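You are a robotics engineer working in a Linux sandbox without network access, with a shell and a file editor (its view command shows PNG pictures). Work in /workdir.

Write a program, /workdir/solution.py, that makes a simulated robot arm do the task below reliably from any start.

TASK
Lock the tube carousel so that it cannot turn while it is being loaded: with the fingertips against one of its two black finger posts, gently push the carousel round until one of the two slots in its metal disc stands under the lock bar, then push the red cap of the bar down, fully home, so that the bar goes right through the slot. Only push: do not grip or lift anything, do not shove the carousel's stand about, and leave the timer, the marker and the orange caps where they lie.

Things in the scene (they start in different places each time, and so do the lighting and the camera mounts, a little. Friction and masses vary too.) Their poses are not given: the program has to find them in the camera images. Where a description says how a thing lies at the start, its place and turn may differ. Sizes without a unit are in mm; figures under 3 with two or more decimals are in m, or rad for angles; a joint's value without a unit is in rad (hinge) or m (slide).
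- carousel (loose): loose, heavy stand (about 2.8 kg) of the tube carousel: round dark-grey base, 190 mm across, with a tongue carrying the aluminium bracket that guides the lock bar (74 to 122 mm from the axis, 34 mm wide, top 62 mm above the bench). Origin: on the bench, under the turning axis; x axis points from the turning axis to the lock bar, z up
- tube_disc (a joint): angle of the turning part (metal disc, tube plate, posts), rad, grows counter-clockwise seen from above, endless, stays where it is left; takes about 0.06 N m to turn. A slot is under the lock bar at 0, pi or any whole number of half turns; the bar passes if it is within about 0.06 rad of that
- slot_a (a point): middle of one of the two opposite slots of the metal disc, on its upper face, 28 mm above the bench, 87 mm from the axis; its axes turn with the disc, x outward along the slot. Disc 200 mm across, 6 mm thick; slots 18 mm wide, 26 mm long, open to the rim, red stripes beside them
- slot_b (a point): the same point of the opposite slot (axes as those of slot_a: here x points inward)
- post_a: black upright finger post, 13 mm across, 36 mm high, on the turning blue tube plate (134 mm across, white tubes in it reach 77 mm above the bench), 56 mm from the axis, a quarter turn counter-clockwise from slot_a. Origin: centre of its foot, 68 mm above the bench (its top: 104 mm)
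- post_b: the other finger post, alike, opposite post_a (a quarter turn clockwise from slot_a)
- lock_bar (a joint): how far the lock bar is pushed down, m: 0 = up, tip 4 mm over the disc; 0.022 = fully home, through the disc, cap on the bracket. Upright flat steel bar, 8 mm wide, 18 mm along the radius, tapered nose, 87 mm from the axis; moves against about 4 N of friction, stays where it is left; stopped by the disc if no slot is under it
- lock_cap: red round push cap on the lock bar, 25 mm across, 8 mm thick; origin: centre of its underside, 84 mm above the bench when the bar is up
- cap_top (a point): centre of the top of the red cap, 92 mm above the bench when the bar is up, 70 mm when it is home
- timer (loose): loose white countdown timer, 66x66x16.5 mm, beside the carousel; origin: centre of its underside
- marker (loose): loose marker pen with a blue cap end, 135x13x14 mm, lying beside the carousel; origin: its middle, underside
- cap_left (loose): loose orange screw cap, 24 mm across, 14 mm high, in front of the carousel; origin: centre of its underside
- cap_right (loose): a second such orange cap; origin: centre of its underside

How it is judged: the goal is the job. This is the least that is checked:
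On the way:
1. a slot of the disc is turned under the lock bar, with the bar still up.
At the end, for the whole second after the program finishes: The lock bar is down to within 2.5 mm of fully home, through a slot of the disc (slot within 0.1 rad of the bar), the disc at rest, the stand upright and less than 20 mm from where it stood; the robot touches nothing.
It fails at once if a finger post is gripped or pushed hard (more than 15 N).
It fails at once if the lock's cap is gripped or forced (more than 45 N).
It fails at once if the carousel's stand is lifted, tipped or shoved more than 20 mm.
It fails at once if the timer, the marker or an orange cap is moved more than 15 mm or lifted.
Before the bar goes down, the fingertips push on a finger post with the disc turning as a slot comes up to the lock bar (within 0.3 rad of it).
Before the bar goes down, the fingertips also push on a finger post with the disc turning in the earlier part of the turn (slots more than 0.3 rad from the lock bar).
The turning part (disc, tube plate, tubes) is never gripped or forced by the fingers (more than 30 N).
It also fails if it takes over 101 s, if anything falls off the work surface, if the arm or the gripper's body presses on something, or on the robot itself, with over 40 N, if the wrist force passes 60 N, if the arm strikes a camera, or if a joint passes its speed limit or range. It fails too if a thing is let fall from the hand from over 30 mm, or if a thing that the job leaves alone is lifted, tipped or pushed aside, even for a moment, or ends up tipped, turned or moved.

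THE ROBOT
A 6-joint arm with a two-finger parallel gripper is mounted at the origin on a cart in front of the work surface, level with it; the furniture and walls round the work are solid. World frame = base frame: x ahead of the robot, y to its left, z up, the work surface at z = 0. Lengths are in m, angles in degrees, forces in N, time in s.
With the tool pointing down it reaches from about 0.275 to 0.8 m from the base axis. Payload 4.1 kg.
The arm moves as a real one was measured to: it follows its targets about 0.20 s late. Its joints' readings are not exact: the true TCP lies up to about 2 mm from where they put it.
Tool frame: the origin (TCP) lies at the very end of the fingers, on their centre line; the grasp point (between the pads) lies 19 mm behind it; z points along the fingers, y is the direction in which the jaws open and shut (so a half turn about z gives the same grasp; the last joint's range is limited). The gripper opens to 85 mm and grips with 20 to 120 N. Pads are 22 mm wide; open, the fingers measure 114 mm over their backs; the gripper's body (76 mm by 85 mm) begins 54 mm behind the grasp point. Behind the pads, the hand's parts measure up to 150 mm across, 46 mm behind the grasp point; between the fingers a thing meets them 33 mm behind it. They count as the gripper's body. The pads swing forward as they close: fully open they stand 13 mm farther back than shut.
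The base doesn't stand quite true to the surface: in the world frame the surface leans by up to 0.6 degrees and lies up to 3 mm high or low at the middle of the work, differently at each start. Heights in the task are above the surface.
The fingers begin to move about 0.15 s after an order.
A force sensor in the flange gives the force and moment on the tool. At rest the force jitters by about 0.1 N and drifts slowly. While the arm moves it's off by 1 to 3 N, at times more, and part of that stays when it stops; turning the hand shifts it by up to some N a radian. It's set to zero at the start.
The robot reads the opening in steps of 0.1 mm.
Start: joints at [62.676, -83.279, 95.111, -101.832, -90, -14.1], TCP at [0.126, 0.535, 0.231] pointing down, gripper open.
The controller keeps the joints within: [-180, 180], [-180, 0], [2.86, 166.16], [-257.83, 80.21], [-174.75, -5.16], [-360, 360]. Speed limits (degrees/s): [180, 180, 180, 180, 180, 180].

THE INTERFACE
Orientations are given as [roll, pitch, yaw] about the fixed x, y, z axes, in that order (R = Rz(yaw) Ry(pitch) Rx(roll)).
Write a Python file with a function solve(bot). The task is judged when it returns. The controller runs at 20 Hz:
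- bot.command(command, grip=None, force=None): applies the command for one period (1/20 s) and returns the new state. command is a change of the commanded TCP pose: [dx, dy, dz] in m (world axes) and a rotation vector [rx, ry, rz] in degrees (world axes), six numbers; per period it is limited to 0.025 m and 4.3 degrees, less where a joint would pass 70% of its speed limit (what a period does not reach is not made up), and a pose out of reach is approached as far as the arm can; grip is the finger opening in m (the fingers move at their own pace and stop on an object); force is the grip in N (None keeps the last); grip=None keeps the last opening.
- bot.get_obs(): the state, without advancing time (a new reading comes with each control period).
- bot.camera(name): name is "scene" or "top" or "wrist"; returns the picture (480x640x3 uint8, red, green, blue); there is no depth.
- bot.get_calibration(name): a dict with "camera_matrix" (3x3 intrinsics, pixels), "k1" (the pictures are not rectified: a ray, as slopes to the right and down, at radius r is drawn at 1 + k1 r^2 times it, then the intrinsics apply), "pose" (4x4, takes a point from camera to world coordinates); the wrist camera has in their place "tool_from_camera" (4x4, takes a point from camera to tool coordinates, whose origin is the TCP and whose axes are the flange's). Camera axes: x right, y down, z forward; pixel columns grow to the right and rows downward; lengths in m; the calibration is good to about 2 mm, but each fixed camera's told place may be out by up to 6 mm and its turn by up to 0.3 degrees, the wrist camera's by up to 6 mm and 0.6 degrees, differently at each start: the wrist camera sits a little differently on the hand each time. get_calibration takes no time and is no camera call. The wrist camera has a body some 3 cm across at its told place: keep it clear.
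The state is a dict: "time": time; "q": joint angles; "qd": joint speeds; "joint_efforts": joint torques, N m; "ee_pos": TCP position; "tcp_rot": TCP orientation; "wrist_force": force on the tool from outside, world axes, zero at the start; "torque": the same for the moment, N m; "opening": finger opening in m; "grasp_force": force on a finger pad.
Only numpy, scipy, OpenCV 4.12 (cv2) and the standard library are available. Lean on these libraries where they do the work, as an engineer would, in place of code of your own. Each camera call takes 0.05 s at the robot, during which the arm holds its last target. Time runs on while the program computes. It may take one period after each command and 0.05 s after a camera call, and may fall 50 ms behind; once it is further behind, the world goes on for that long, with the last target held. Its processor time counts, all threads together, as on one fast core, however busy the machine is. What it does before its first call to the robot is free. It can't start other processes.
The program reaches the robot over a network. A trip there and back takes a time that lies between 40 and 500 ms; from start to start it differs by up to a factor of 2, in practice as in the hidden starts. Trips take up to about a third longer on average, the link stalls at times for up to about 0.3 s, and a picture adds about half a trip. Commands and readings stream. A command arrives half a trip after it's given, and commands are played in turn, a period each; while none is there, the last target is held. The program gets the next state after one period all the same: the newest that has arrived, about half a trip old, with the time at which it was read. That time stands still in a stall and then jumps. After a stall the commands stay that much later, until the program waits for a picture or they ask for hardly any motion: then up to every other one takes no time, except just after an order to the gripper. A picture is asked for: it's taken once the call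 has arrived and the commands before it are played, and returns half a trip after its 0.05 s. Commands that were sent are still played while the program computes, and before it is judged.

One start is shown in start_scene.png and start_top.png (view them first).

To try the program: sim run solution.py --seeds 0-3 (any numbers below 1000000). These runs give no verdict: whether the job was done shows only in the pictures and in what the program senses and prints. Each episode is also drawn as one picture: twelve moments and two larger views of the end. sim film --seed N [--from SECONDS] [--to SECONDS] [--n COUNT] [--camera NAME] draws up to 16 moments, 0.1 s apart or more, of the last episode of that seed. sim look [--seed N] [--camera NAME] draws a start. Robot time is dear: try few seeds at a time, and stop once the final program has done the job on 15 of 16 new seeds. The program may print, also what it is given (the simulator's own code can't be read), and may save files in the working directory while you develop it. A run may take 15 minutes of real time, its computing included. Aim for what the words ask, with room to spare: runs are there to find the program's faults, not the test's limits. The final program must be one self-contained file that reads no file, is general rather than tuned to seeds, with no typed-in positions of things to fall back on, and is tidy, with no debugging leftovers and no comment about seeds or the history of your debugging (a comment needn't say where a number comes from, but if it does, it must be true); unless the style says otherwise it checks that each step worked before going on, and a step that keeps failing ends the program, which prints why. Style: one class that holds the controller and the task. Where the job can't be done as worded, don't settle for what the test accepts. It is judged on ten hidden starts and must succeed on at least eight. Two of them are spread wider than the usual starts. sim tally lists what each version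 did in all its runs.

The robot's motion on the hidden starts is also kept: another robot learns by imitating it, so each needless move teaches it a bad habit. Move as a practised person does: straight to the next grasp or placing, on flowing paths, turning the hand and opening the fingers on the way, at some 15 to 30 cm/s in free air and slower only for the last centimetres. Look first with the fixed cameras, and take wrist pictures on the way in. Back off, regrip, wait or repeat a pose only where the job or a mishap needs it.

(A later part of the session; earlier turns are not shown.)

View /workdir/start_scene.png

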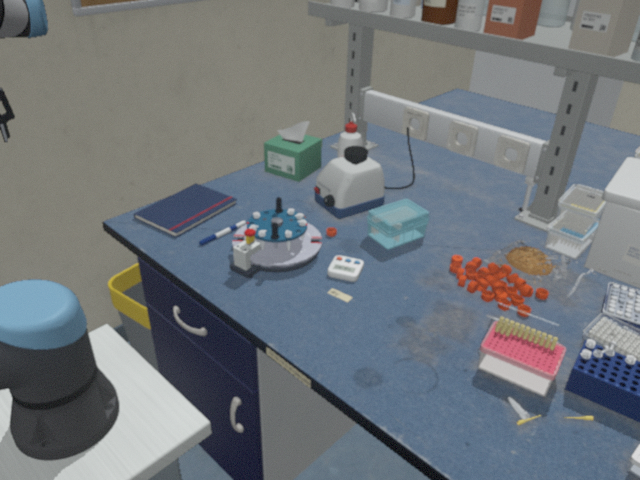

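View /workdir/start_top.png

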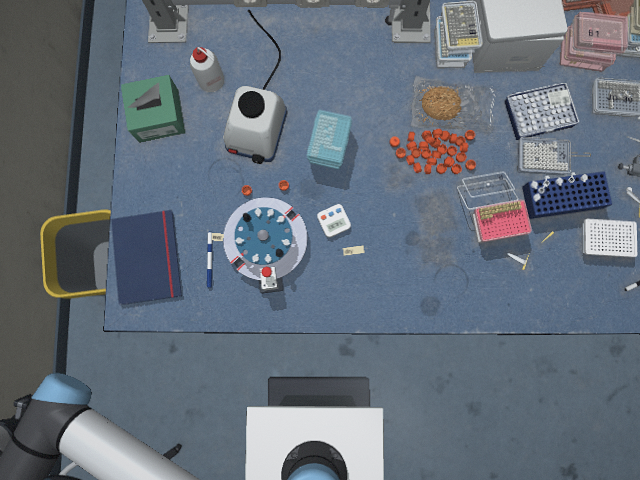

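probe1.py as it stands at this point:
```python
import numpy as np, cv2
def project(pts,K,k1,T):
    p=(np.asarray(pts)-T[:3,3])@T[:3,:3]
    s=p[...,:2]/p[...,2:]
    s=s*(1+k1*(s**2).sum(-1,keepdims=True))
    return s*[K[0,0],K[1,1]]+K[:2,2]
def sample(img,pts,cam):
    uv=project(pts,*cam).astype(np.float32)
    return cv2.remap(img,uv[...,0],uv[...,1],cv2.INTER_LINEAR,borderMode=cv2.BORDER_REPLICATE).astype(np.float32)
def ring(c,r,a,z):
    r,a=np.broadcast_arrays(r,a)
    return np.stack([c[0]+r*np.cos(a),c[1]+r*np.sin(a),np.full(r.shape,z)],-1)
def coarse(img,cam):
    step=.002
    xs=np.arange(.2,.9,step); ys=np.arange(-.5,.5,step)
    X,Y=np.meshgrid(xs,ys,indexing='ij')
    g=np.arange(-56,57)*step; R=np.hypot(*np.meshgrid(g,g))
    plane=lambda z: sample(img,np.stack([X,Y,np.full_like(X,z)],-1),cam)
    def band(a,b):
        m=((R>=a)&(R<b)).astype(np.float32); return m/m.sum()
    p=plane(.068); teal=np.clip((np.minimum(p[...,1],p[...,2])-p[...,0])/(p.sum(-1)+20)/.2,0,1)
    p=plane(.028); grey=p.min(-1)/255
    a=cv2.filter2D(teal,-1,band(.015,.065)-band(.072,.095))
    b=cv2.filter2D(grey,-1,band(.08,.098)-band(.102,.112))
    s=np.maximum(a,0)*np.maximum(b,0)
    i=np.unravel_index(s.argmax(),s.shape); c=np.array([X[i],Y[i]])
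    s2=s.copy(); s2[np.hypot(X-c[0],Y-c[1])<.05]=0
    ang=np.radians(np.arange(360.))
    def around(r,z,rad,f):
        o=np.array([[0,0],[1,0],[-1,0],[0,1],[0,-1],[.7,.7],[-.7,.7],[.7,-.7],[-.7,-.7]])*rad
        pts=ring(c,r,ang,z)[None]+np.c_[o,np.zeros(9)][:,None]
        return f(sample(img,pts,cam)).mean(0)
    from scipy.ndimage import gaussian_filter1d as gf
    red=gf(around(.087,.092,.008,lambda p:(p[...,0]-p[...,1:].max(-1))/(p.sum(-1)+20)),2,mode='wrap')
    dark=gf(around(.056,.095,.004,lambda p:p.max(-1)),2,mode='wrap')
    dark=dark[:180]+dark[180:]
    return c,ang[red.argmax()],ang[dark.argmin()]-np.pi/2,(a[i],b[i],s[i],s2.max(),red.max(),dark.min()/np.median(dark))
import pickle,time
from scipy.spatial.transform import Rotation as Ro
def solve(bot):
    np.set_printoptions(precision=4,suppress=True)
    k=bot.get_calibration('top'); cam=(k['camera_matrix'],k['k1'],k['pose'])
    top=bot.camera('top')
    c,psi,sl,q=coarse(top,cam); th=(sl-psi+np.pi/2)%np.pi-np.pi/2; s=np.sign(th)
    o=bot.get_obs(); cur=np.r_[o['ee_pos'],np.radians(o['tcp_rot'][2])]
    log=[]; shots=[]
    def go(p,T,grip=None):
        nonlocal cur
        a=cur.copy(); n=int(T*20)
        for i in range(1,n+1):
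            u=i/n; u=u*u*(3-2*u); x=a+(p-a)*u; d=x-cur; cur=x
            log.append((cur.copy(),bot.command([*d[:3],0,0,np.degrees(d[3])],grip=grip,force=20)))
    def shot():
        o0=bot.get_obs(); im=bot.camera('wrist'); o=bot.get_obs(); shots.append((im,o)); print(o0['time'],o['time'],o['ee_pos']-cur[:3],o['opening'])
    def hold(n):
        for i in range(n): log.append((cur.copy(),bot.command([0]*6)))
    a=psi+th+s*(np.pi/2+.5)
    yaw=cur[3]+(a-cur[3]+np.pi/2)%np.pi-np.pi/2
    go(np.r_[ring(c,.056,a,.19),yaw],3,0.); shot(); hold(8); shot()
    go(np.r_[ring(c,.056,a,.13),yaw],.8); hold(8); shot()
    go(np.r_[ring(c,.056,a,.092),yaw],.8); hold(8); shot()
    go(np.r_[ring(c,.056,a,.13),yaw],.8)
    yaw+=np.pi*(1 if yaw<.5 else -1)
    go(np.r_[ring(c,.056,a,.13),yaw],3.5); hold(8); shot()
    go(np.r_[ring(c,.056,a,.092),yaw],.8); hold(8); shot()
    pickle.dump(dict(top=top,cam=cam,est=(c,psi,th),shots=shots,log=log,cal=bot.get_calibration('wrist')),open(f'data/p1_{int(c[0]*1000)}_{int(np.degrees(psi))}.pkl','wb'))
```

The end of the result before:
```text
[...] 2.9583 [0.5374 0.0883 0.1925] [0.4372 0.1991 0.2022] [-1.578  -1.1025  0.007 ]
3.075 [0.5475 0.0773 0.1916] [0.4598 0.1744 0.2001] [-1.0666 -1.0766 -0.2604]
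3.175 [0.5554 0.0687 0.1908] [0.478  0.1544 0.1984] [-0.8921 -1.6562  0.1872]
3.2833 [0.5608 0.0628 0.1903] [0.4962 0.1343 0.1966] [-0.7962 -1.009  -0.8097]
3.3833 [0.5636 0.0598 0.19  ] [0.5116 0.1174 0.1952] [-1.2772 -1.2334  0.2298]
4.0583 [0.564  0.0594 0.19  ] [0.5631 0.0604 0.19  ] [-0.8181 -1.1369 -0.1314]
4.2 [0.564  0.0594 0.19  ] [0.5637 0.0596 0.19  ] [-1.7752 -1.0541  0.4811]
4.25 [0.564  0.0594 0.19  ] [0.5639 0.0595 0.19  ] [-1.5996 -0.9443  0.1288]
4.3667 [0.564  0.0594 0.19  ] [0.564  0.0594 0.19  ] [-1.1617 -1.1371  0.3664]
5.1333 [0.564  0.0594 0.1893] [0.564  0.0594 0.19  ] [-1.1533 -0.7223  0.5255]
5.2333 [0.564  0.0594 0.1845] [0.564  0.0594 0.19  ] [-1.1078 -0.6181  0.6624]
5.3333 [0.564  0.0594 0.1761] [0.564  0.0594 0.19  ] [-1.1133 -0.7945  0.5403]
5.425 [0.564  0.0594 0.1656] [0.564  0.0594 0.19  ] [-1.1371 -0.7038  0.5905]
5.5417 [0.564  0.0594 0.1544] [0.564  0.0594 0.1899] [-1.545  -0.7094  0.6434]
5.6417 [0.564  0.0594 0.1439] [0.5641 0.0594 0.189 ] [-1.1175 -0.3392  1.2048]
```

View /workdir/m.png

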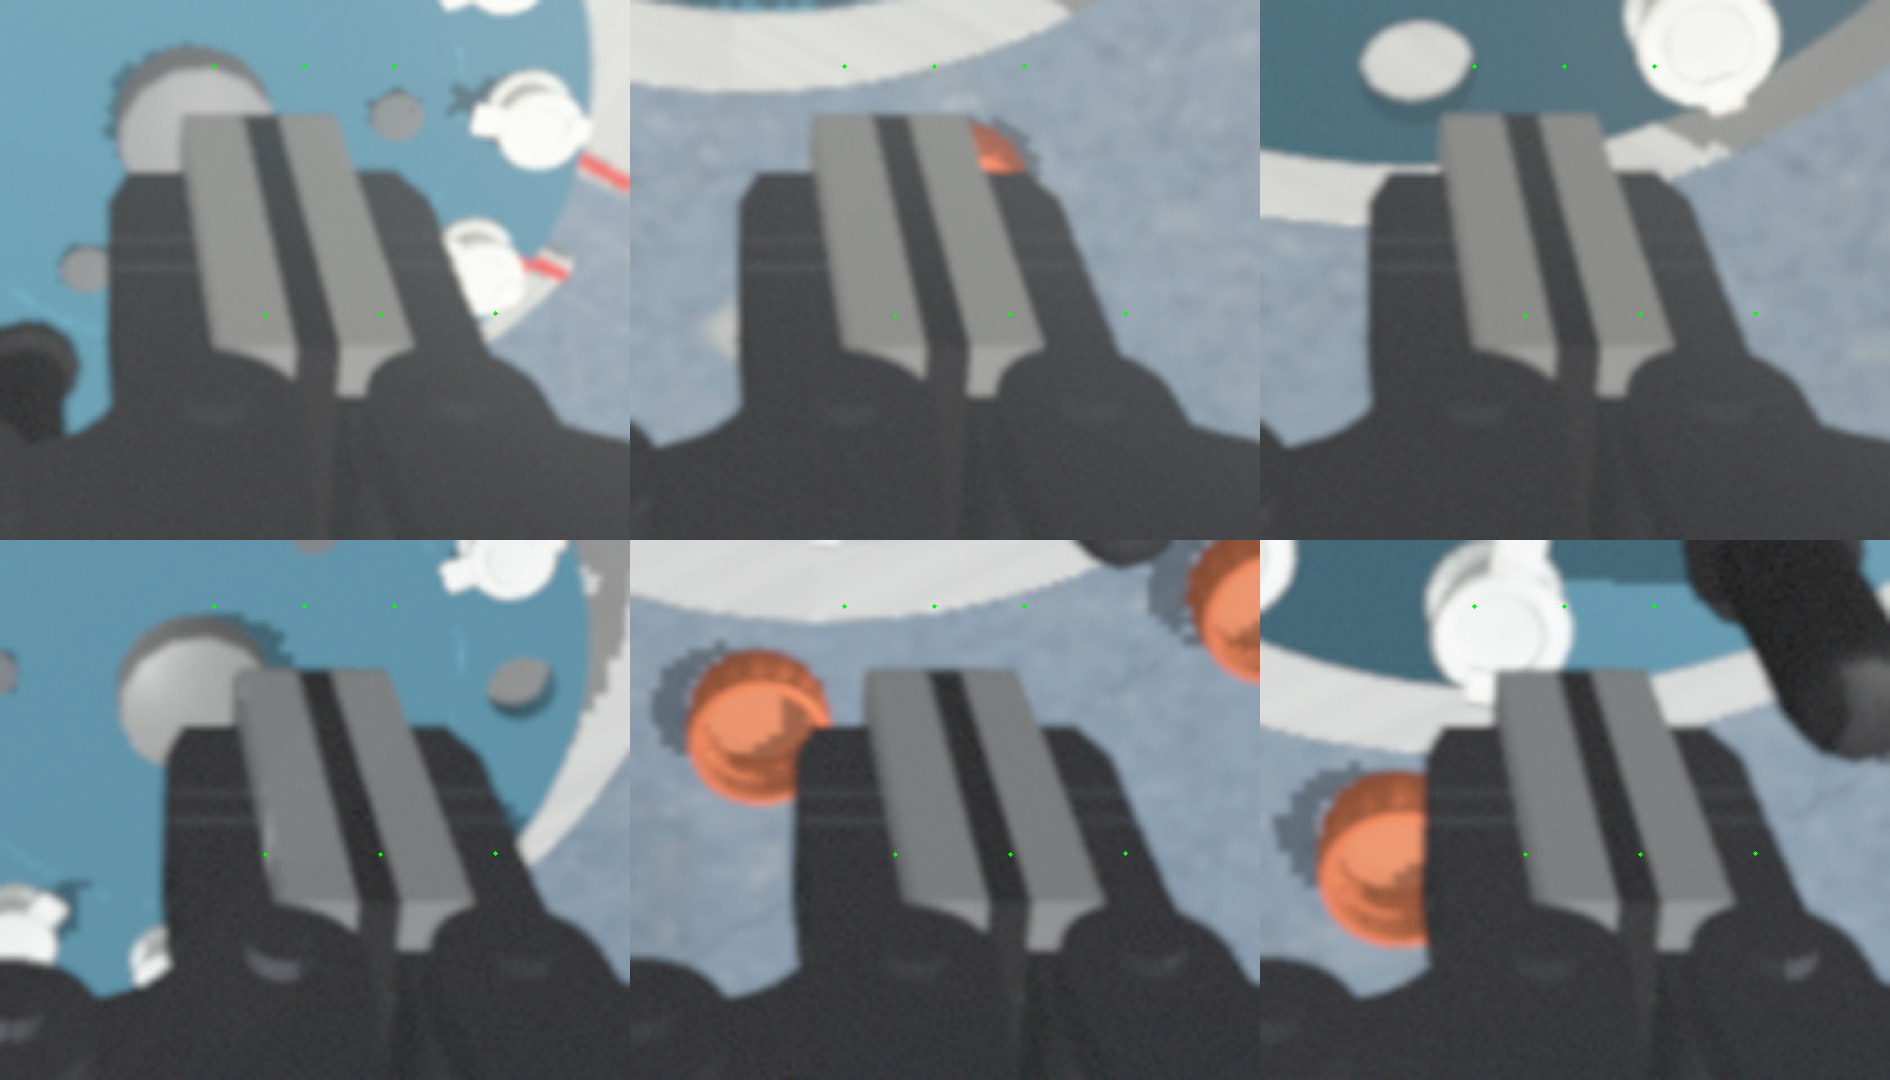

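```bash
cd /workdir; python3 - <<'E'
s=open('probe1.py').read()
a=s.index("    a=psi+th"); b=s.index("    pickle.dump")
s=s[:a]+'''    def at(a,back,z,yaw):
        return np.r_[ring(c,.056,a,z)-back*np.array([np.cos(yaw),np.sin(yaw),0]),yaw]
    a=psi+th+s*np.pi/2
    yaw=cur[3]+(a-s*np.pi/2-cur[3]+np.pi)%(2*np.pi)-np.pi
    go(at(a,.028,.15,yaw),3.6,0.); hold(10); shot()
    go(at(a-th,.0175,.118,yaw-th),2); hold(10); shot()
    y2=yaw-th+(2.2 if yaw-th<.5 else -2.2)
    go(np.r_[c[0]-.03*np.cos(y2),c[1]-.03*np.sin(y2),.15,y2],2.6); hold(10); shot()
'''+s[b:].replace('p1_','p2_')
open('probe2.py','w').write(s)
E
sim run probe2.py --seeds 10-11; ls data
python3 -c "
import cv2,numpy as np,pickle,glob
r=[]
for j,f in enumerate(sorted(glob.glob('data/p2*'))):
    d=pickle.load(open(f,'rb')); r.append(np.hstack([s[0][...,::-1] for s in d['shots']]))
cv2.imwrite(f'm.png',np.vstack(r))"
```

View /workdir/m.png

```text
seed 10: ran (14.42 s)
  peaks (forces smoothed over 0.04 s; joint_speed as a share of its limit): {'wrist_N': 0.35, 'joint_speed': 0.4}
  printed:
    4.7 5.5 [ 0. -0. -0.] 0.0
    8.1417 8.8917 [ 0. -0. -0.] 0.0
    12.0417 12.875 [ 0. -0.  0.] 0.0
seed 11: ran (13.18 s)
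  peaks (forces smoothed over 0.04 s; joint_speed as a share of its limit): {'wrist_N': 0.73, 'joint_speed': 0.42}
  printed:
    4.4583 5.0417 [-0.  0.  0.] 0.0
    7.5583 8.0667 [0. 0. 0.] 0.0
    11.175 11.725 [-0.  0. -0.] 0.0
seed 10 drawn, picture: /workdir/pics/film_5_10.png
seed 11 drawn, picture: /workdir/pics/film_5_11.png
2 run
p0_1799214296.027.pkl
p1_504_207.pkl
p1_508_196.pkl
p2_516_357.pkl
p2_546_100.pkl
```

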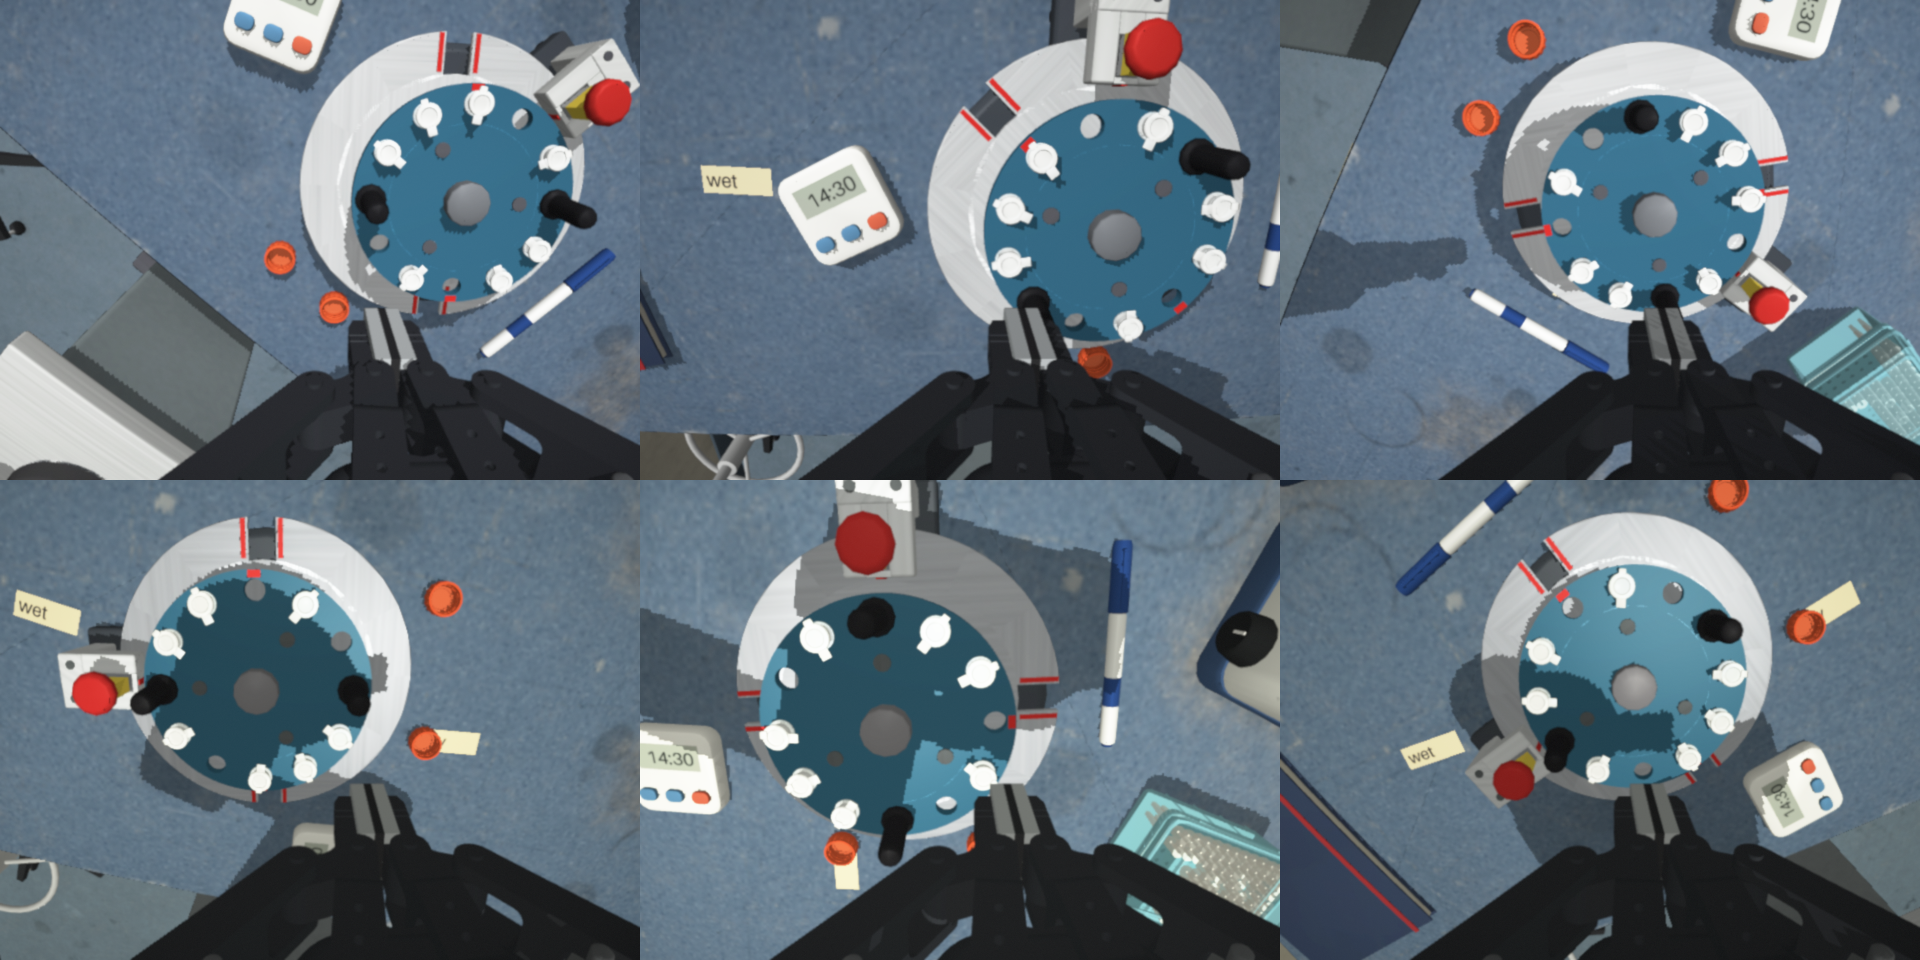

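```bash
cd /workdir; python3 -c "
import cv2,numpy as np,pickle,glob
D=[pickle.load(open(f,'rb')) for f in sorted(glob.glob('data/p[12]*'))]
L=[(2,1,575,160),(2,0,372,205),(2,0,568,210),(2,1,505,55),(3,1,230,140),(3,1,255,355),(1,5,440,297),(3,0,95,210),(0,5,430,50),(0,5,280,297),(2,1,350,110),(3,1,225,62)]
c=[]
for i,j,u,v in L:
    im=cv2.getRectSubPix(D[i]['shots'][j][0],(96,96),(u,v))[...,::-1]
    c.append(cv2.resize((255*(im/255.)**.6).astype(np.uint8),None,fx=4.5,fy=4.5,interpolation=cv2.INTER_CUBIC))
cv2.imwrite('m.png',np.vstack([np.hstack(c[i:i+4]) for i in (0,4,8)]))"
```

View /workdir/m.png

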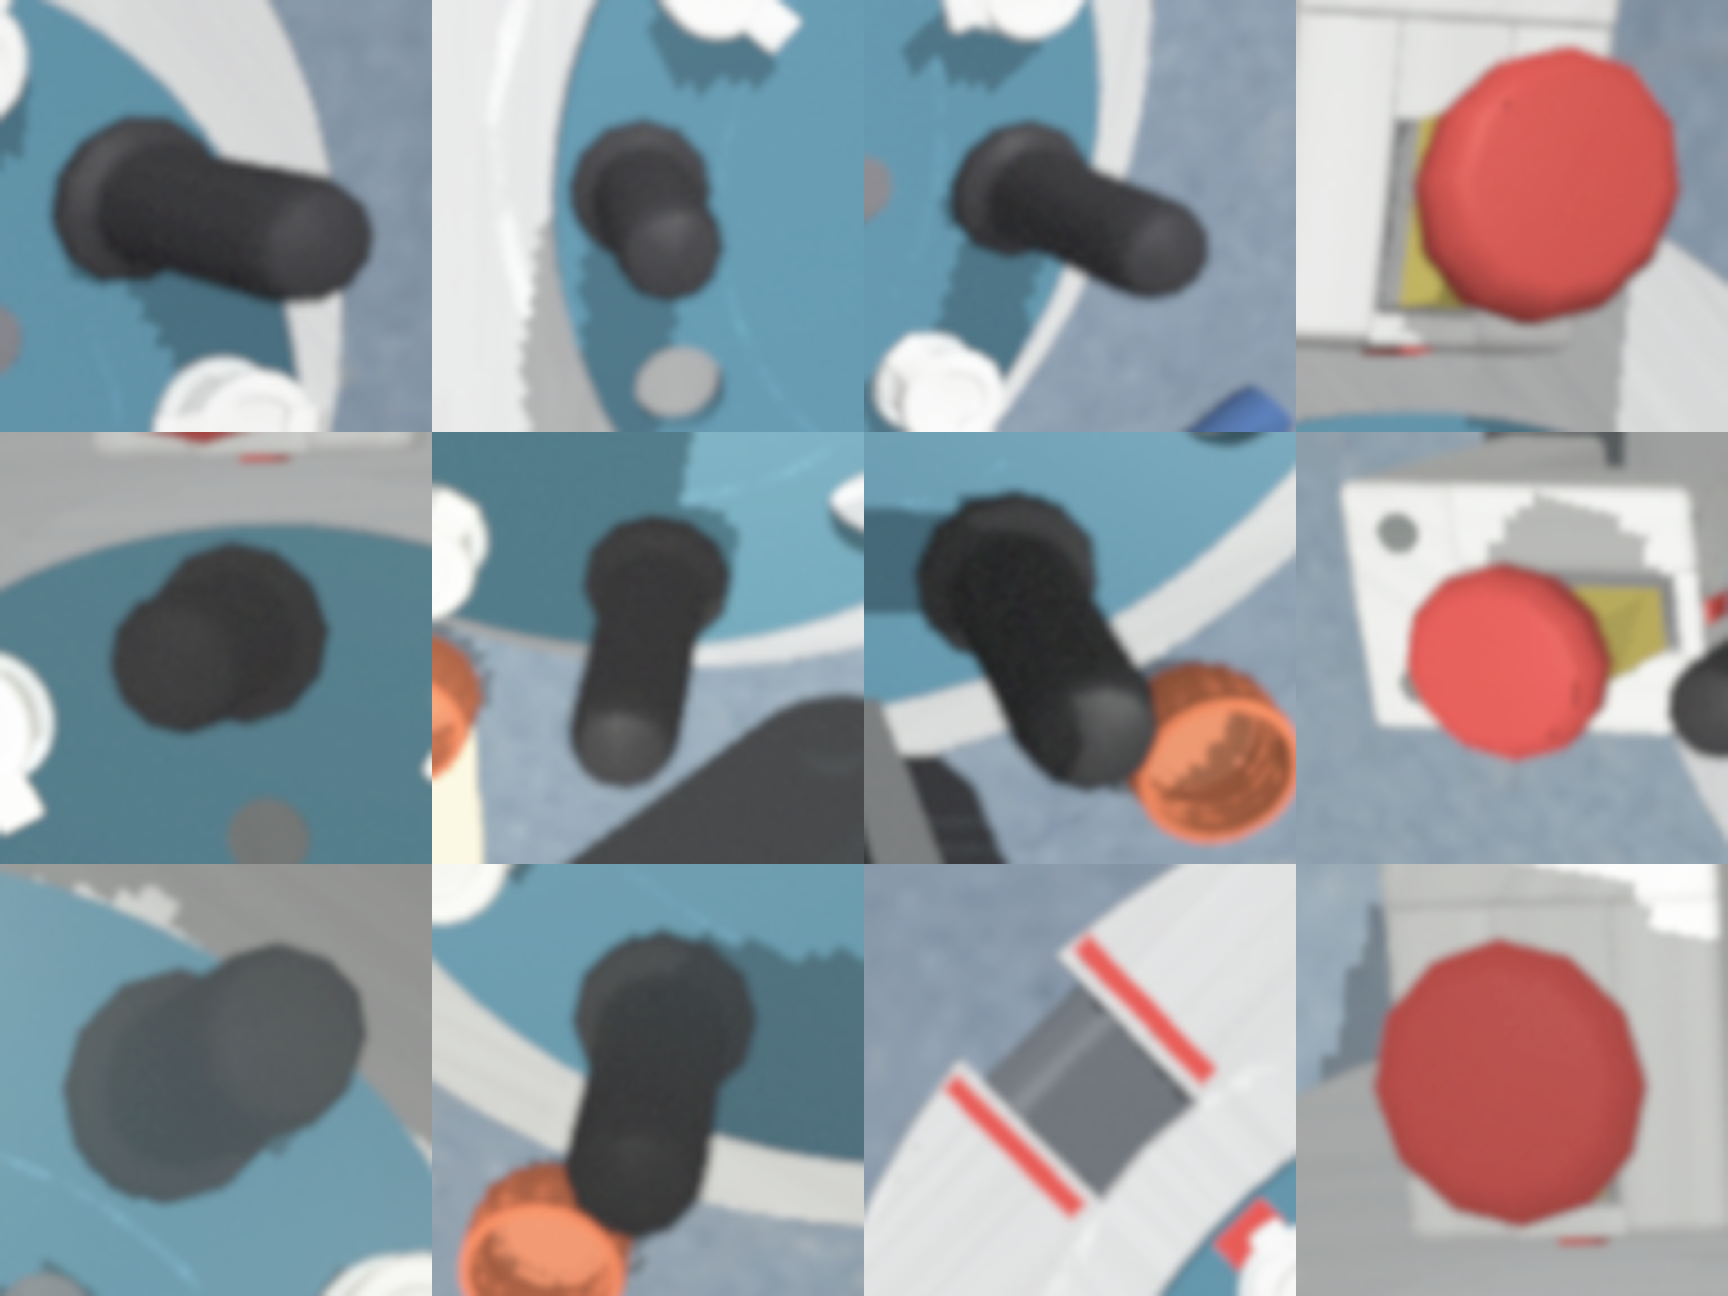

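```bash
cd /workdir; cat > solution.py <<'E'
"""Lock the tube carousel: push a finger post round until a slot is under the bar, then press the bar home.

Lengths are in m, angles in rad, forces in N. A hand pose is (x, y, z, yaw), the fingers pointing down.
"""
import cv2
import numpy as np
from scipy.interpolate import BPoly
from scipy.ndimage import gaussian_filter1d
from scipy.optimize import least_squares
from scipy.spatial.transform import Rotation

PERIOD = 0.05

# The carousel. Heights are above the bench.
DISC_R, DISC_Z = 0.100, 0.028
PLATE_R, PLATE_Z = 0.067, 0.068
POST_ORBIT, POST_R, POST_TOP = 0.056, 0.0065, 0.104
COLLAR_R = 0.0088
BAR_ORBIT, BAR_STROKE = 0.087, 0.022
CAP_R, CAP_BOTTOM, CAP_TOP = 0.0125, 0.084, 0.092

# The shut pads in the tool frame: half width along x, half thickness and half seam along y, length along -z.
PAD_X, PAD_Y, PAD_SEAM, PAD_LENGTH = 0.011, 0.0072, 0.0013, 0.0375

# Layout of the estimate: wrist camera mount error, stand pose, and the slot's angle from the bar.
SHIFT, TWIST, ORIGIN, LEAN, HEADING, SLOT = slice(0, 3), slice(3, 6), slice(6, 9), slice(9, 11), 11, 12

# Outlines, each with the mix of red, green and blue that falls across it going outwards.
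DISC, PLATE, CAP, POST, PAD, TIP = range(6)
CONTRAST = np.array([[1, 0, -0.65], [-1, 0, 0.65], [1, -1, 0], [0, 0, -1], [0, 1, 0], [0, 0, 0]])


class TaskError(Exception):
    """A step did not work and the task cannot go on."""


def wrap(angle, period=2 * np.pi):
    return (angle + period / 2) % period - period / 2


def polar(radius, angle, z=0.0):
    return np.stack(np.broadcast_arrays(radius * np.cos(angle), radius * np.sin(angle), z), axis=-1)


def transform(rotation, position):
    matrix = np.eye(4)
    matrix[:3, :3], matrix[:3, 3] = rotation.as_matrix(), position
    return matrix


def project(points, lens, camera_pose):
    """Pixels of points given in the frame in which the camera has camera_pose."""
    local = (points - camera_pose[:3, 3]) @ camera_pose[:3, :3]
    slopes = local[..., :2] / local[..., 2:]
    slopes = slopes * (1 + lens["k1"] * np.sum(slopes ** 2, axis=-1, keepdims=True))
    matrix = np.asarray(lens["camera_matrix"])
    return slopes @ matrix[:2, :2].T + matrix[:2, 2]


def sample(image, pixels):
    return cv2.remap(image, pixels.astype(np.float32), None, cv2.INTER_LINEAR, borderMode=cv2.BORDER_REPLICATE)


class CarouselLocker:
    def __init__(self, bot):
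        self.bot = bot
        self.wrist_lens = bot.get_calibration("wrist")
        self.state = bot.get_obs()
        self.target = np.append(self.state["ee_pos"], np.radians(self.state["tcp_rot"][2]))
        self.estimate = np.zeros(13)
        self.mount_known = False

    # ---- Seeing ----

    def survey(self):
        """Find the stand, the bar and the posts roughly, with the top camera."""
        lens = self.bot.get_calibration("top")
        image = self.bot.camera("top").astype(np.float32)

        def colours(points):
            return sample(image, project(points, lens, np.asarray(lens["pose"])))

        # The carousel is a blue plate within a bright ring.
        cell = 0.002
        grid = np.mgrid[0.2:0.9:cell, -0.55:0.55:cell, 0:1][..., 0].transpose(1, 2, 0)
        radius = cell * np.hypot(*np.mgrid[-56:57, -56:57])

        def excess(values, inner, outer):
            bands = [(low <= radius) & (radius < high) for low, high in (inner, outer)]
            kernel = bands[0] / bands[0].sum() - bands[1] / bands[1].sum()
            return np.maximum(cv2.filter2D(values, -1, kernel), 0)

        plate = colours(grid + [0, 0, PLATE_Z])
        blueness = np.clip(5 * (plate[..., 1:].min(-1) - plate[..., 0]) / (plate.sum(-1) + 20), 0, 1)
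        brightness = colours(grid + [0, 0, DISC_Z]).min(-1) / 255
        score = excess(blueness, (0.015, 0.065), (0.072, 0.095)) * excess(brightness, (0.08, 0.098), (0.102, 0.112))
        if score.max() < 0.02:
            raise TaskError("the top camera shows no carousel")
        centre = grid[np.unravel_index(score.argmax(), score.shape)]

        # Going round it, the cap is the reddest spot and the posts are the darkest opposite pair.
        angles = np.radians(np.arange(360))

        def round_about(orbit, z, size):
            spot = polar(size, np.radians(np.arange(0, 360, 45)))
            return gaussian_filter1d(colours(centre + polar(orbit, angles, z) + spot[:, None]).mean(0),
                                     2, axis=0, mode="wrap")

        cap = round_about(BAR_ORBIT, CAP_TOP, 0.007)
        redness = (cap[:, 0] - cap[:, 1:].max(-1)) / (cap.sum(-1) + 20)
        posts = round_about(POST_ORBIT, POST_TOP - 0.009, 0.0035).max(-1).reshape(2, -1).sum(0)
        if redness.max() < 0.1 or posts.min() > 0.75 * np.median(posts):
            raise TaskError("the top camera does not show the lock cap and the finger posts")
        self.estimate[ORIGIN] = centre
        self.estimate[HEADING] = angles[redness.argmax()]
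        self.estimate[SLOT] = wrap(angles[posts.argmin()] - np.pi / 2 - self.estimate[HEADING], np.pi)

    def mount(self, estimate):
        """Pose of the wrist camera in the tool frame."""
        pose = np.array(self.wrist_lens["tool_from_camera"])
        pose[:3, :3] = pose[:3, :3] @ Rotation.from_rotvec(estimate[TWIST]).as_matrix()
        pose[:3, 3] += estimate[SHIFT]
        return pose

    @staticmethod
    def stand(estimate):
        """Pose of the stand in the world."""
        return transform(Rotation.from_euler("zxy", [estimate[HEADING], *estimate[LEAN]]), estimate[ORIGIN])

    def wrist_pixels(self, estimate, tool, kinds, points):
        """Pixels of outline points: those of the pads are in the tool frame, of the posts in the disc's,
        all others in the stand's."""
        mount = self.mount(estimate)
        points = points.copy()
        points[kinds == POST] = Rotation.from_rotvec([0, 0, estimate[SLOT]]).apply(points[kinds == POST])
        to_tool = np.linalg.inv(tool) @ self.stand(estimate)
        points[kinds < PAD] = points[kinds < PAD] @ to_tool[:3, :3].T + to_tool[:3, 3]
        return project(points, self.wrist_lens, mount)

    def outlines(self, tool):
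        """The edges that face the wrist camera: kinds, points, outward directions and directions along them."""
        eye = (np.linalg.inv(self.stand(self.estimate)) @ tool @ self.mount(self.estimate))[:3, 3]
        eye_in_disc = Rotation.from_rotvec([0, 0, -self.estimate[SLOT]]).apply(eye)
        parts = []

        def arc(kind, centre, radius, middle, half_span, count):
            angles = middle + half_span * np.linspace(-1, 1, 2 * count + 1)[1::2]
            parts.append((np.full(count, kind), centre + polar(radius, angles),
                          polar(1, angles), polar(1, angles + np.pi / 2)))

        def line(kind, start, end, outward, count):
            along = np.subtract(end, start) / np.linalg.norm(np.subtract(end, start))
            parts.append((np.full(count, kind), np.linspace(start, end, count),
                          np.tile(outward, (count, 1)), np.tile(along, (count, 1))))

        def upright(kind, xy, viewer, foot, head, half_span, count):
            """A round upright thing shows its foot's near side and its head's far side; each is (radius, z)."""
            near = np.arctan2(viewer[1] - xy[1], viewer[0] - xy[0])
            arc(kind, [*xy, foot[1]], foot[0], near, half_span, count)
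            arc(kind, [*xy, head[1]], head[0], near + np.pi, half_span, count)

        arc(DISC, [0, 0, DISC_Z], DISC_R, 0, np.pi, 90)
        arc(PLATE, [0, 0, PLATE_Z], PLATE_R, 0, np.pi, 90)
        upright(CAP, (BAR_ORBIT, 0), eye, (CAP_R, CAP_BOTTOM + 0.001), (CAP_R, CAP_TOP - 0.002), np.pi / 2, 16)
        for side in (-1, 1):
            upright(POST, (0, side * POST_ORBIT), eye_in_disc,
                    (COLLAR_R, PLATE_Z + 0.001), (POST_R, POST_TOP - 0.003), np.pi / 2, 12)
            if not self.mount_known:
                line(PAD, [PAD_X, side * PAD_SEAM, -0.003], [PAD_X, side * PAD_SEAM, -0.034], [0, -side, 0], 10)
                line(PAD, [PAD_X, side * PAD_Y, -0.014], [PAD_X, side * PAD_Y, -0.034], [0, side, 0], 10)
                line(TIP, [PAD_X, side * 0.0005, 0], [PAD_X, side * 0.006, 0], [0, 0, 1], 8)
        return [np.concatenate(column) for column in zip(*parts)]

    def find_pads(self, image):
        """Shift the camera's mount so that the two grey pads, framed in black, are drawn where they are seen."""
        mount = self.mount(self.estimate)
        corner = project(np.array([PAD_X, 0, 0]), self.wrist_lens, mount).astype(int) - [35, 5]
        pattern = np.zeros((85, 95), np.uint8)

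        def paint(y_from, y_to, z_from, z_to, shade):
            quad = np.array([[PAD_X, y, z] for y, z in
                             ((y_from, z_from), (y_to, z_from), (y_to, z_to), (y_from, z_to))])
            pixels = project(quad, self.wrist_lens, mount) - corner
            cv2.fillConvexPoly(pattern, np.round(16 * pixels).astype(np.int32), shade, shift=4)

        paint(-0.0115, 0.0115, -0.012, -PAD_LENGTH - 0.008, 1)
        paint(-PAD_Y, PAD_Y, 0, -PAD_LENGTH, 2)
        paint(-PAD_SEAM, PAD_SEAM, 0, -PAD_LENGTH, 1)
        reach = 32
        (left, top), (rows, columns) = corner - reach, np.add(pattern.shape, 2 * reach)
        window = np.ascontiguousarray(image[top:top + rows, left:left + columns, 1])
        match = cv2.matchTemplate(window, pattern.astype(np.float32), cv2.TM_CCOEFF_NORMED, mask=pattern)
        _, best, _, place = cv2.minMaxLoc(np.nan_to_num(match, posinf=0))
        if best < 0.5:
            raise TaskError("the wrist camera does not show the fingertips")
        depth = (np.array([PAD_X, 0, -PAD_LENGTH / 2]) - mount[:3, 3]) @ mount[:3, 2]
        slopes = np.subtract(place, reach) / self.wrist_lens["camera_matrix"][0][0]
        self.estimate[SHIFT] -= depth * mount[:3, :2] @ slopes

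    def find_edges(self, image, tool, wanted, reach):
        """Search across the wanted outlines, reach pixels to each side, for the edges in the picture."""
        kinds, points, outward, along = self.outlines(tool)
        pixels, outward, along = (self.wrist_pixels(self.estimate, tool, kinds, points + 0.001 * step)
                                  for step in (0, outward, along))
        normals = (along - pixels)[:, ::-1] * [1, -1]
        normals *= np.sign(np.sum(normals * (outward - pixels), axis=1, keepdims=True))
        normals /= np.linalg.norm(normals, axis=1, keepdims=True)
        step = 0.25
        offsets = np.arange(-reach, reach + step, step)
        profiles = sample(image, pixels[:, None] + offsets[:, None] * normals[:, None])
        slope = gaussian_filter1d(profiles, 1 / step, axis=1, order=1) / step
        strength = -np.einsum("nkc,nc->nk", slope, CONTRAST[kinds])
        strength[kinds == TIP] = np.linalg.norm(slope[kinds == TIP], axis=2)
        found = pixels + offsets[strength.argmax(1), None] * normals
        inside = np.all((found > 3) & (found < np.subtract(image.shape[1::-1], 4)), axis=1)
        keep = np.isin(kinds, wanted) & inside & (strength.max(1) > 4)
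        return kinds[keep], points[keep], found[keep], normals[keep]

    def measure(self, image, tool):
        """Fit the carousel to a wrist picture; the first picture also corrects the camera's mount."""
        image = image.astype(np.float32)
        expected, spread = self.estimate.copy(), np.empty(13)
        spread[SHIFT], spread[TWIST] = (1e-5, 1e-5) if self.mount_known else (0.003, 0.005)
        spread[ORIGIN], spread[LEAN], spread[[HEADING, SLOT]] = (0.01, 0.01, 0.002), 0.006, 0.1
        if not self.mount_known:
            self.find_pads(image)

        def misses(estimate):
            return np.sum((self.wrist_pixels(estimate, tool, kinds, points) - found) * normals, axis=1)

        def residuals(estimate):
            """Misses in pixels, the large ones flattened, followed by the departures from what was expected."""
            miss = misses(estimate) / slack
            return np.append(np.sign(miss) * np.sqrt(np.log1p(miss ** 2)), (estimate - expected) / spread)

        rims, everything = (DISC, PLATE, PAD, TIP), range(len(CONTRAST))
        for wanted, reach, slack in (((PLATE, PAD), 36, 4), (rims, 8, 2), (everything, 14, 2), (everything, 4, 0.7)):
            kinds, points, found, normals = self.find_edges(image, tool, wanted, reach)
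            self.estimate = least_squares(residuals, self.estimate, x_scale=spread, ftol=1e-3, max_nfev=12).x
        agreeing = np.bincount(kinds[np.abs(misses(self.estimate)) < 1.5], minlength=len(CONTRAST))
        self.dbg = (kinds, found, misses(self.estimate), agreeing)
        self.mount_known = True
E
cat > t2.py <<'E'
import cv2,numpy as np,pickle,glob,time,sys
import solution as S
from scipy.spatial.transform import Rotation as Ro
np.set_printoptions(precision=2,suppress=True,linewidth=170)
class B:
    def __init__(s,d): s.d=d
    def get_calibration(s,n): return s.d['cal'] if n=='wrist' else dict(zip(('camera_matrix','k1','pose'),s.d['cam']))
    def get_obs(s): return s.d['shots'][0][1]
    def camera(s,n): return s.d['top']
def tool(o): return S.transform(Ro.from_euler('xyz',o['tcp_rot'],degrees=True),o['ee_pos'])
def show(e): return np.r_[e[:3]*1e3,np.degrees(e[3:6]),e[6:9]*1e3,np.degrees(e[9:])]
def draw(im,L):
    im=im[...,::-1].copy()
    for k,u,m in zip(*L.dbg[:3]): cv2.circle(im,tuple(np.round(u).astype(int)),1,(0,255,0) if abs(m)<1.5 else (255,0,255),-1)
    return im
if __name__=='__main__':
  out=[]
  for f in sorted(glob.glob('data/p[12]*')):
    d=pickle.load(open(f,'rb')); print(f)
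    for j,(im,o) in enumerate(d['shots']):
        if 'p1' in f and j in (0,): continue
        L=S.CarouselLocker(B(d)); L.survey()
        if j<2 and ('p1' in f or j==0): print('  top',show(L.estimate))
        t=time.time(); L.measure(im,tool(o)); k,u,m,a=L.dbg
        print(j,show(L.estimate),a,np.array([np.median(m[k==i]) if (k==i).any() else 0 for i in range(6)]),round(time.time()-t,2))
        if 'p2' in f: out.append(draw(im,L))
  cv2.imwrite('m.png',np.vstack([np.hstack(out[:3]),np.hstack(out[3:])]))
E
python3 t2.py
```

View /workdir/m.png

```text
data/p1_504_207.pkl
  top [  0.   0.   0.   0.   0.   0. 504.  66.   0.   0.   0. 207.  68.]
1 [  0.87   4.08  -3.11   0.42   0.19  -0.09 506.87  59.74   2.38  -0.13   0.73 206.81  67.72] [68 64  0 33 33  7] [ 0.08 -0.24  0.    0.04  0.71 -0.29] 0.12
2 [  3.42   3.62  -0.69   0.52   0.15  -0.04 509.01  61.63  -0.57  -0.19   0.74 201.52  72.54] [60 47  2 31 36 16] [ 0.11 -0.47 -0.03 -0.04  0.15 -0.04] 0.11
3 [  3.09   3.83  -1.46   0.55   0.1    0.01 508.69  61.24   0.12  -0.3    0.75 206.21  67.23] [55 30  0 26 36  6] [ 0.05 -0.74  0.    0.07  0.14 -0.06] 0.1
4 [  2.91   4.52  -1.87  -0.13  -0.05  -0.05 507.48  59.73   1.97   0.18   0.25 206.78  67.71] [69 75  0 35 36 10] [ 0.06 -0.23  0.    0.12  0.57 -0.75] 0.1
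5 [  4.46   4.11   0.48  -0.01  -0.06  -0.08 505.99  57.99  -0.55   0.2    0.35 207.88  66.61] [55 67  0 42 38 15] [ 0.12 -0.31  0.    0.02  0.16 -0.1 ] 0.13
data/p1_508_196.pkl
  top [  0.   0.   0.   0.   0.   0. 508.  60.   0.   0.   0. 196. -78.]
1 [  5.61  -0.55  -0.33   0.23  -0.07  -0.09 505.33  58.73  -1.3    0.34   0.33 194.48 -77.35] [68 65  0 24 40 12] [ 0.02 -0.17  0.    0.48  0.09  0.06] 0.07
2 [  2.58  -0.03  -2.37   0.24   0.04  -0.04 502.34  57.65   0.5    0.25   0.38 195.59 -78.33] [61 46  0 24 28  6] [ 0.09 -0.46  0.    0.48  0.42 -0.11] 0.06
3 [  2.14  -0.09  -3.81   0.34   0.08  -0.05 502.08  57.56   1.63   0.17   0.52 195.71 -78.52] [53 23  0 17 31  9] [-0.01 -1.09  0.    0.54  0.57  0.18] 0.06
4 [  2.09   1.01  -2.16  -0.07  -0.27  -0.07 506.48  59.76   1.15   0.49   0.02 195.69 -78.44] [65 80  0 39 22 12] [ 0.03 -0.18  0.   -0.19  0.4  -0.28] 0.06
5 [ -1.01   1.78  -2.47  -0.15  -0.25  -0.17 509.95  60.47   1.46   0.47   0.05 196.72 -79.15] [58 67  0 35 16 10] [ 0.16 -0.31  0.    0.05  0.42  0.  ] 0.07
data/p2_516_357.pkl
  top [  0.   0.   0.   0.   0.   0. 516.  -4.   0.   0.   0. 357.  47.]
0 [  8.35  -1.92  -5.18   0.13  -0.28  -0.23 525.89  -0.47  -0.61  -0.37  -0.16 356.62  46.28] [76 75 14 48 40 13] [ 0.07 -0.22  2.03  0.36  0.51 -0.12] 0.06
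1 [  3.39  -0.04  -5.2    0.14  -0.31  -0.15 521.85  -4.23  -0.27  -0.34   0.34 356.52  46.44] [57 68 13 33 36  5] [-0.04 -0.1   2.3   0.01  0.42 -0.24] 0.07
2 [  0.5    0.41  -5.48   0.03  -0.17  -0.16 528.31  -5.64   0.45   0.15  -0.46 357.11  46.23] [74 77 12 38 17 14] [ 0.06  0.04  1.92 -0.16  0.7  -0.06] 0.09
data/p2_546_100.pkl
  top [  0.   0.   0.   0.   0.   0. 546.  62.   0.   0.   0. 100. -87.]
0 [  0.73   3.62  -4.15   0.23   0.48   0.06 544.07  59.66   2.01   0.26   0.53 100.56 -87.94] [80 78 14 38 28 10] [ 0.06 -0.23  2.23  0.28  0.46  0.16] 0.09
1 [  5.21   3.16  -1.66  -0.08   0.32   0.06 545.27  62.12   0.12   0.03   0.59 100.59 -88.53] [70 73 14 43 39 16] [-0.02 -0.11  1.92  0.28  0.23  0.04] 0.08
2 [  4.11   3.64  -2.63   0.37   0.12  -0.02 547.32  60.65   0.04   0.33   0.43 100.58 -88.19] [74 72 14 44 40  9] [ 0.06 -0.12  1.8   0.36  0.27 -0.59] 0.08
```

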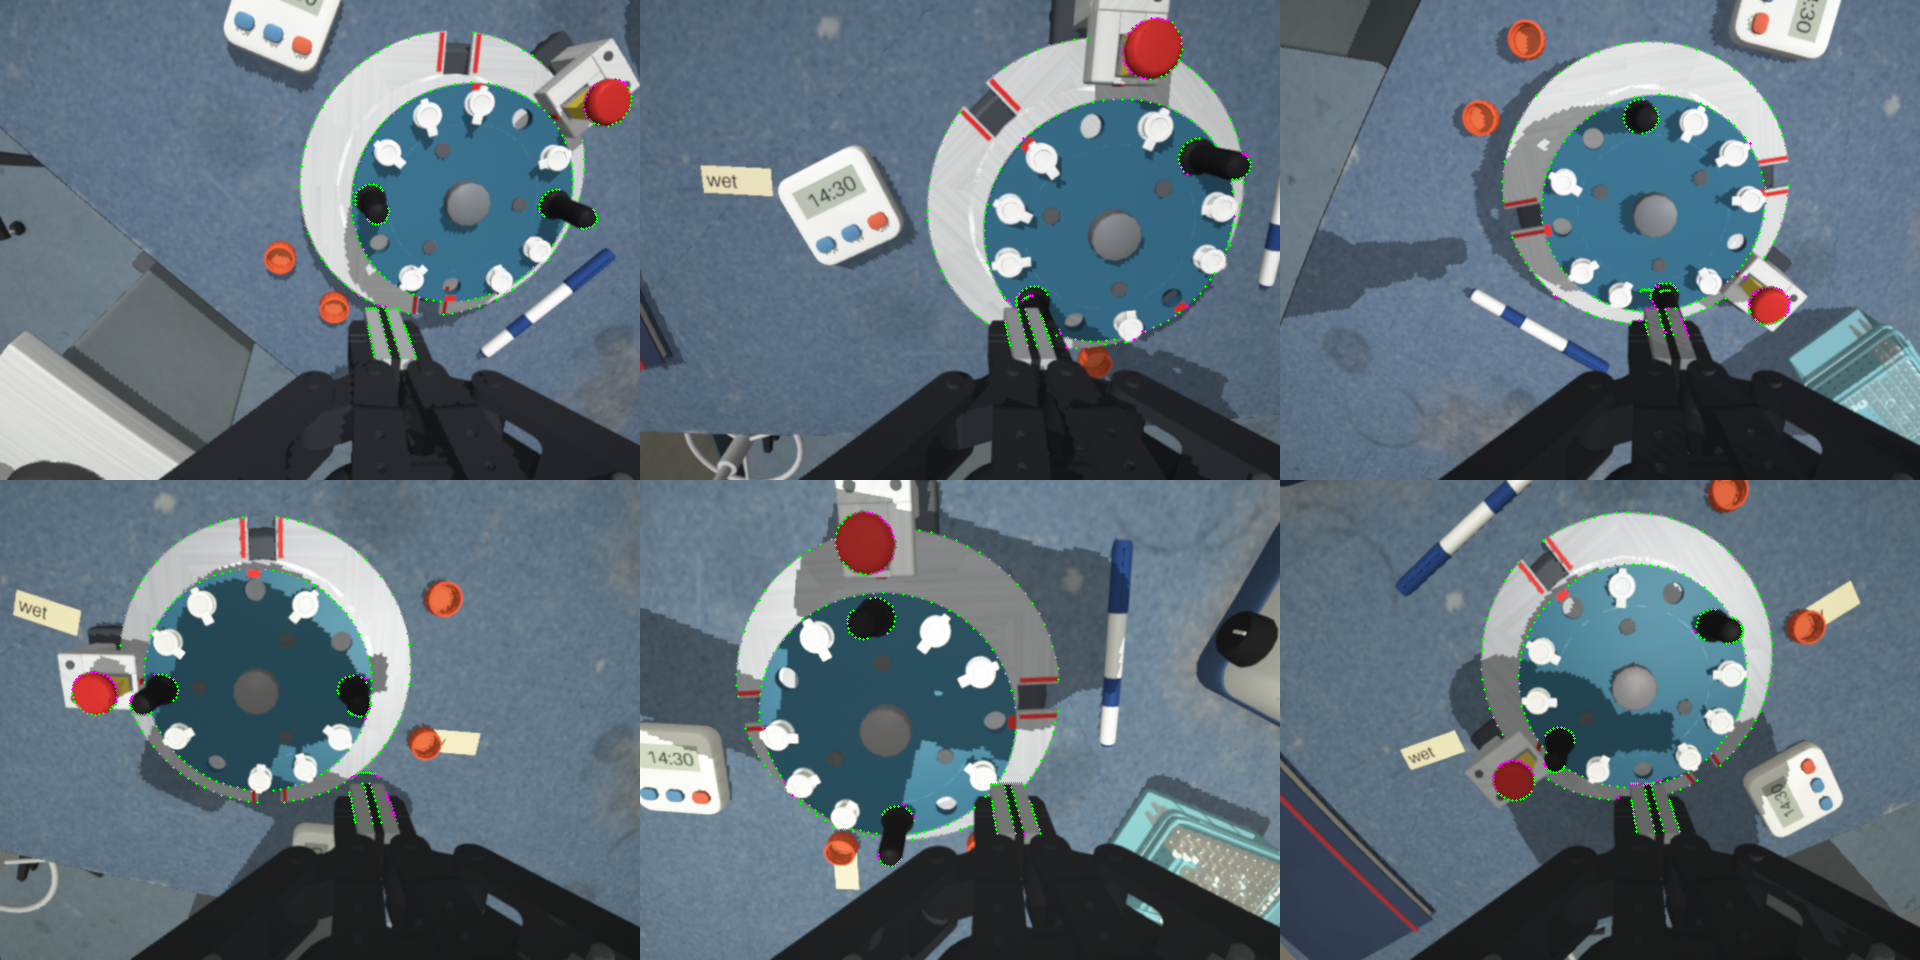

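```bash
cd /workdir; python3 - <<'E'
s=open('solution.py').read()
s=s.replace("""        found = pixels + offsets""","""        strength[np.outer(kinds >= PAD, np.abs(offsets) > 3.5)] = 0  # find_pads has already placed these
        found = pixels + offsets""").replace("((PLATE, PAD), 36, 4)","((PLATE, PAD, TIP), 36, 4)")
s=s.replace("        depth = (np.array","        self.dbg2 = (best, place)\n        depth = (np.array")
open('solution.py','w').write(s)
E
sed -i 's/round(time.time()-t,2))/round(time.time()-t,2),L.dbg2)/' t2.py; python3 t2.py
```

```text
data/p1_504_207.pkl
  top [  0.   0.   0.   0.   0.   0. 504.  66.   0.   0.   0. 207.  68.]
1 [  3.59   3.61  -0.59   0.46   0.15  -0.03 508.9   61.93  -0.16  -0.09   0.7  206.57  67.83] [68 63  0 34 40 16] [ 0.11 -0.22  0.    0.05  0.17 -0.06] 0.08 (0.8702406287193298, (20, 43))
2 [  3.43   3.63  -0.73   0.52   0.15  -0.04 509.03  61.64  -0.55  -0.2    0.74 201.54  72.51] [60 47  2 31 36 16] [ 0.1  -0.45 -0.03 -0.05  0.15 -0.01] 0.1 (0.8760785460472107, (20, 43))
3 [  3.05   3.86  -1.43   0.54   0.1    0.   508.64  61.22   0.08  -0.29   0.75 206.25  67.19] [55 29  0 26 38  6] [ 0.05 -0.79  0.    0.14  0.14  0.04] 0.09 (0.8764152526855469, (20, 43))
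4 [  4.44   4.07   0.53  -0.03  -0.04  -0.09 506.03  58.23  -0.5    0.14   0.33 206.79  67.71] [69 75  0 38 38 16] [ 0.09 -0.24  0.    0.1   0.22 -0.06] 0.09 (0.8764535784721375, (20, 43))
5 [  4.45   4.12   0.38   0.01  -0.08  -0.11 505.97  57.95  -0.47   0.21   0.31 205.74  68.79] [58 65  0 39 38 15] [ 0.13 -0.38  0.   -0.08  0.14  0.02] 0.11 (0.8732892870903015, (20, 43))
data/p1_508_196.pkl
  top [  0.   0.   0.   0.   0.   0. 508.  60.   0.   0.   0. 196. -78.]
1 [  5.61  -0.5   -0.28   0.22  -0.08  -0.09 505.33  58.74  -1.3    0.32   0.31 194.38 -77.26] [70 64  0 24 39 13] [ 0.08 -0.27  0.    0.51  0.15  0.12] 0.09 (0.8705457448959351, (33, 47))
2 [  5.42  -0.49  -0.18   0.26  -0.07  -0.09 505.29  58.65  -1.78   0.37   0.39 195.36 -78.17] [60 45  0 24 38 16] [ 0.12 -0.45  0.    0.39  0.04 -0.05] 0.08 (0.8739524483680725, (33, 47))
3 [  5.31  -0.45  -0.57   0.4   -0.12  -0.1  505.39  58.76  -1.82   0.34   0.62 195.75 -78.57] [52 24  0 13 37 16] [ 0.03 -0.89  0.    0.68  0.09  0.09] 0.08 (0.8664656281471252, (33, 48))
4 [  5.79   0.19   0.32   0.03  -0.37  -0.2  502.25  58.39  -1.44   0.38   0.1  196.07 -78.72] [67 80  0 42 38 16] [ 0.05 -0.17  0.   -0.18  0.   -0.05] 0.06 (0.8712005019187927, (33, 47))
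5 [  5.81   0.21   0.59   0.01  -0.36  -0.16 502.29  58.39  -0.42   0.37   0.09 200.38 -76.71] [58 66  0  7 38 16] [ 0.07 -0.07  0.    0.03  0.12 -0.05] 0.08 (0.8493194580078125, (34, 50))
data/p2_516_357.pkl
  top [  0.   0.   0.   0.   0.   0. 516.  -4.   0.   0.   0. 357.  47.]
0 [  8.42  -2.01  -5.25   0.13  -0.26  -0.23 525.93  -0.41  -0.48  -0.37  -0.16 356.81  46.1 ] [74 77 17 48 40 13] [ 0.07 -0.23  0.56  0.32  0.42 -0.06] 0.08 (0.8706327080726624, (35, 46))
1 [  5.9   -0.76  -1.4    0.21  -0.32  -0.13 524.78  -3.57  -3.95  -0.29   0.21 359.05  48.74] [56 70  5  9 40 13] [ 0.07 -0.02  0.56  0.2   0.1   0.03] 0.08 (0.8694837689399719, (35, 47))
2 [  6.29  -0.65  -1.58   0.12  -0.4   -0.16 523.03  -1.64  -3.69   0.11  -0.24 357.08  46.2 ] [73 76 11 38 38 14] [ 0.04 -0.02  2.01 -0.16  0.04  0.03] 0.08 (0.8658385872840881, (35, 46))
data/p2_546_100.pkl
  top [  0.   0.   0.   0.   0.   0. 546.  62.   0.   0.   0. 100. -87.]
0 [  4.31   3.3   -2.08   0.27   0.27  -0.   547.45  61.9    0.03   0.45   0.54 100.58 -87.98] [80 78 13 39 40 14] [ 0.05 -0.24  2.17  0.29  0.22  0.01] 0.06 (0.8675859570503235, (19, 40))
1 [  5.17   3.14  -1.6   -0.08   0.33   0.05 545.3   62.08   0.07   0.04   0.59 100.61 -88.54] [69 73 14 43 38 16] [ 0.02 -0.14  1.8   0.35  0.22 -0.02] 0.06 (0.8488004803657532, (20, 42))
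2 [  4.09   3.63  -2.62   0.37   0.12  -0.03 547.31  60.66   0.02   0.33   0.43 100.55 -88.16] [74 72 14 44 40  9] [ 0.06 -0.12  1.81  0.36  0.27 -0.4 ] 0.08 (0.8683867454528809, (19, 40))
```

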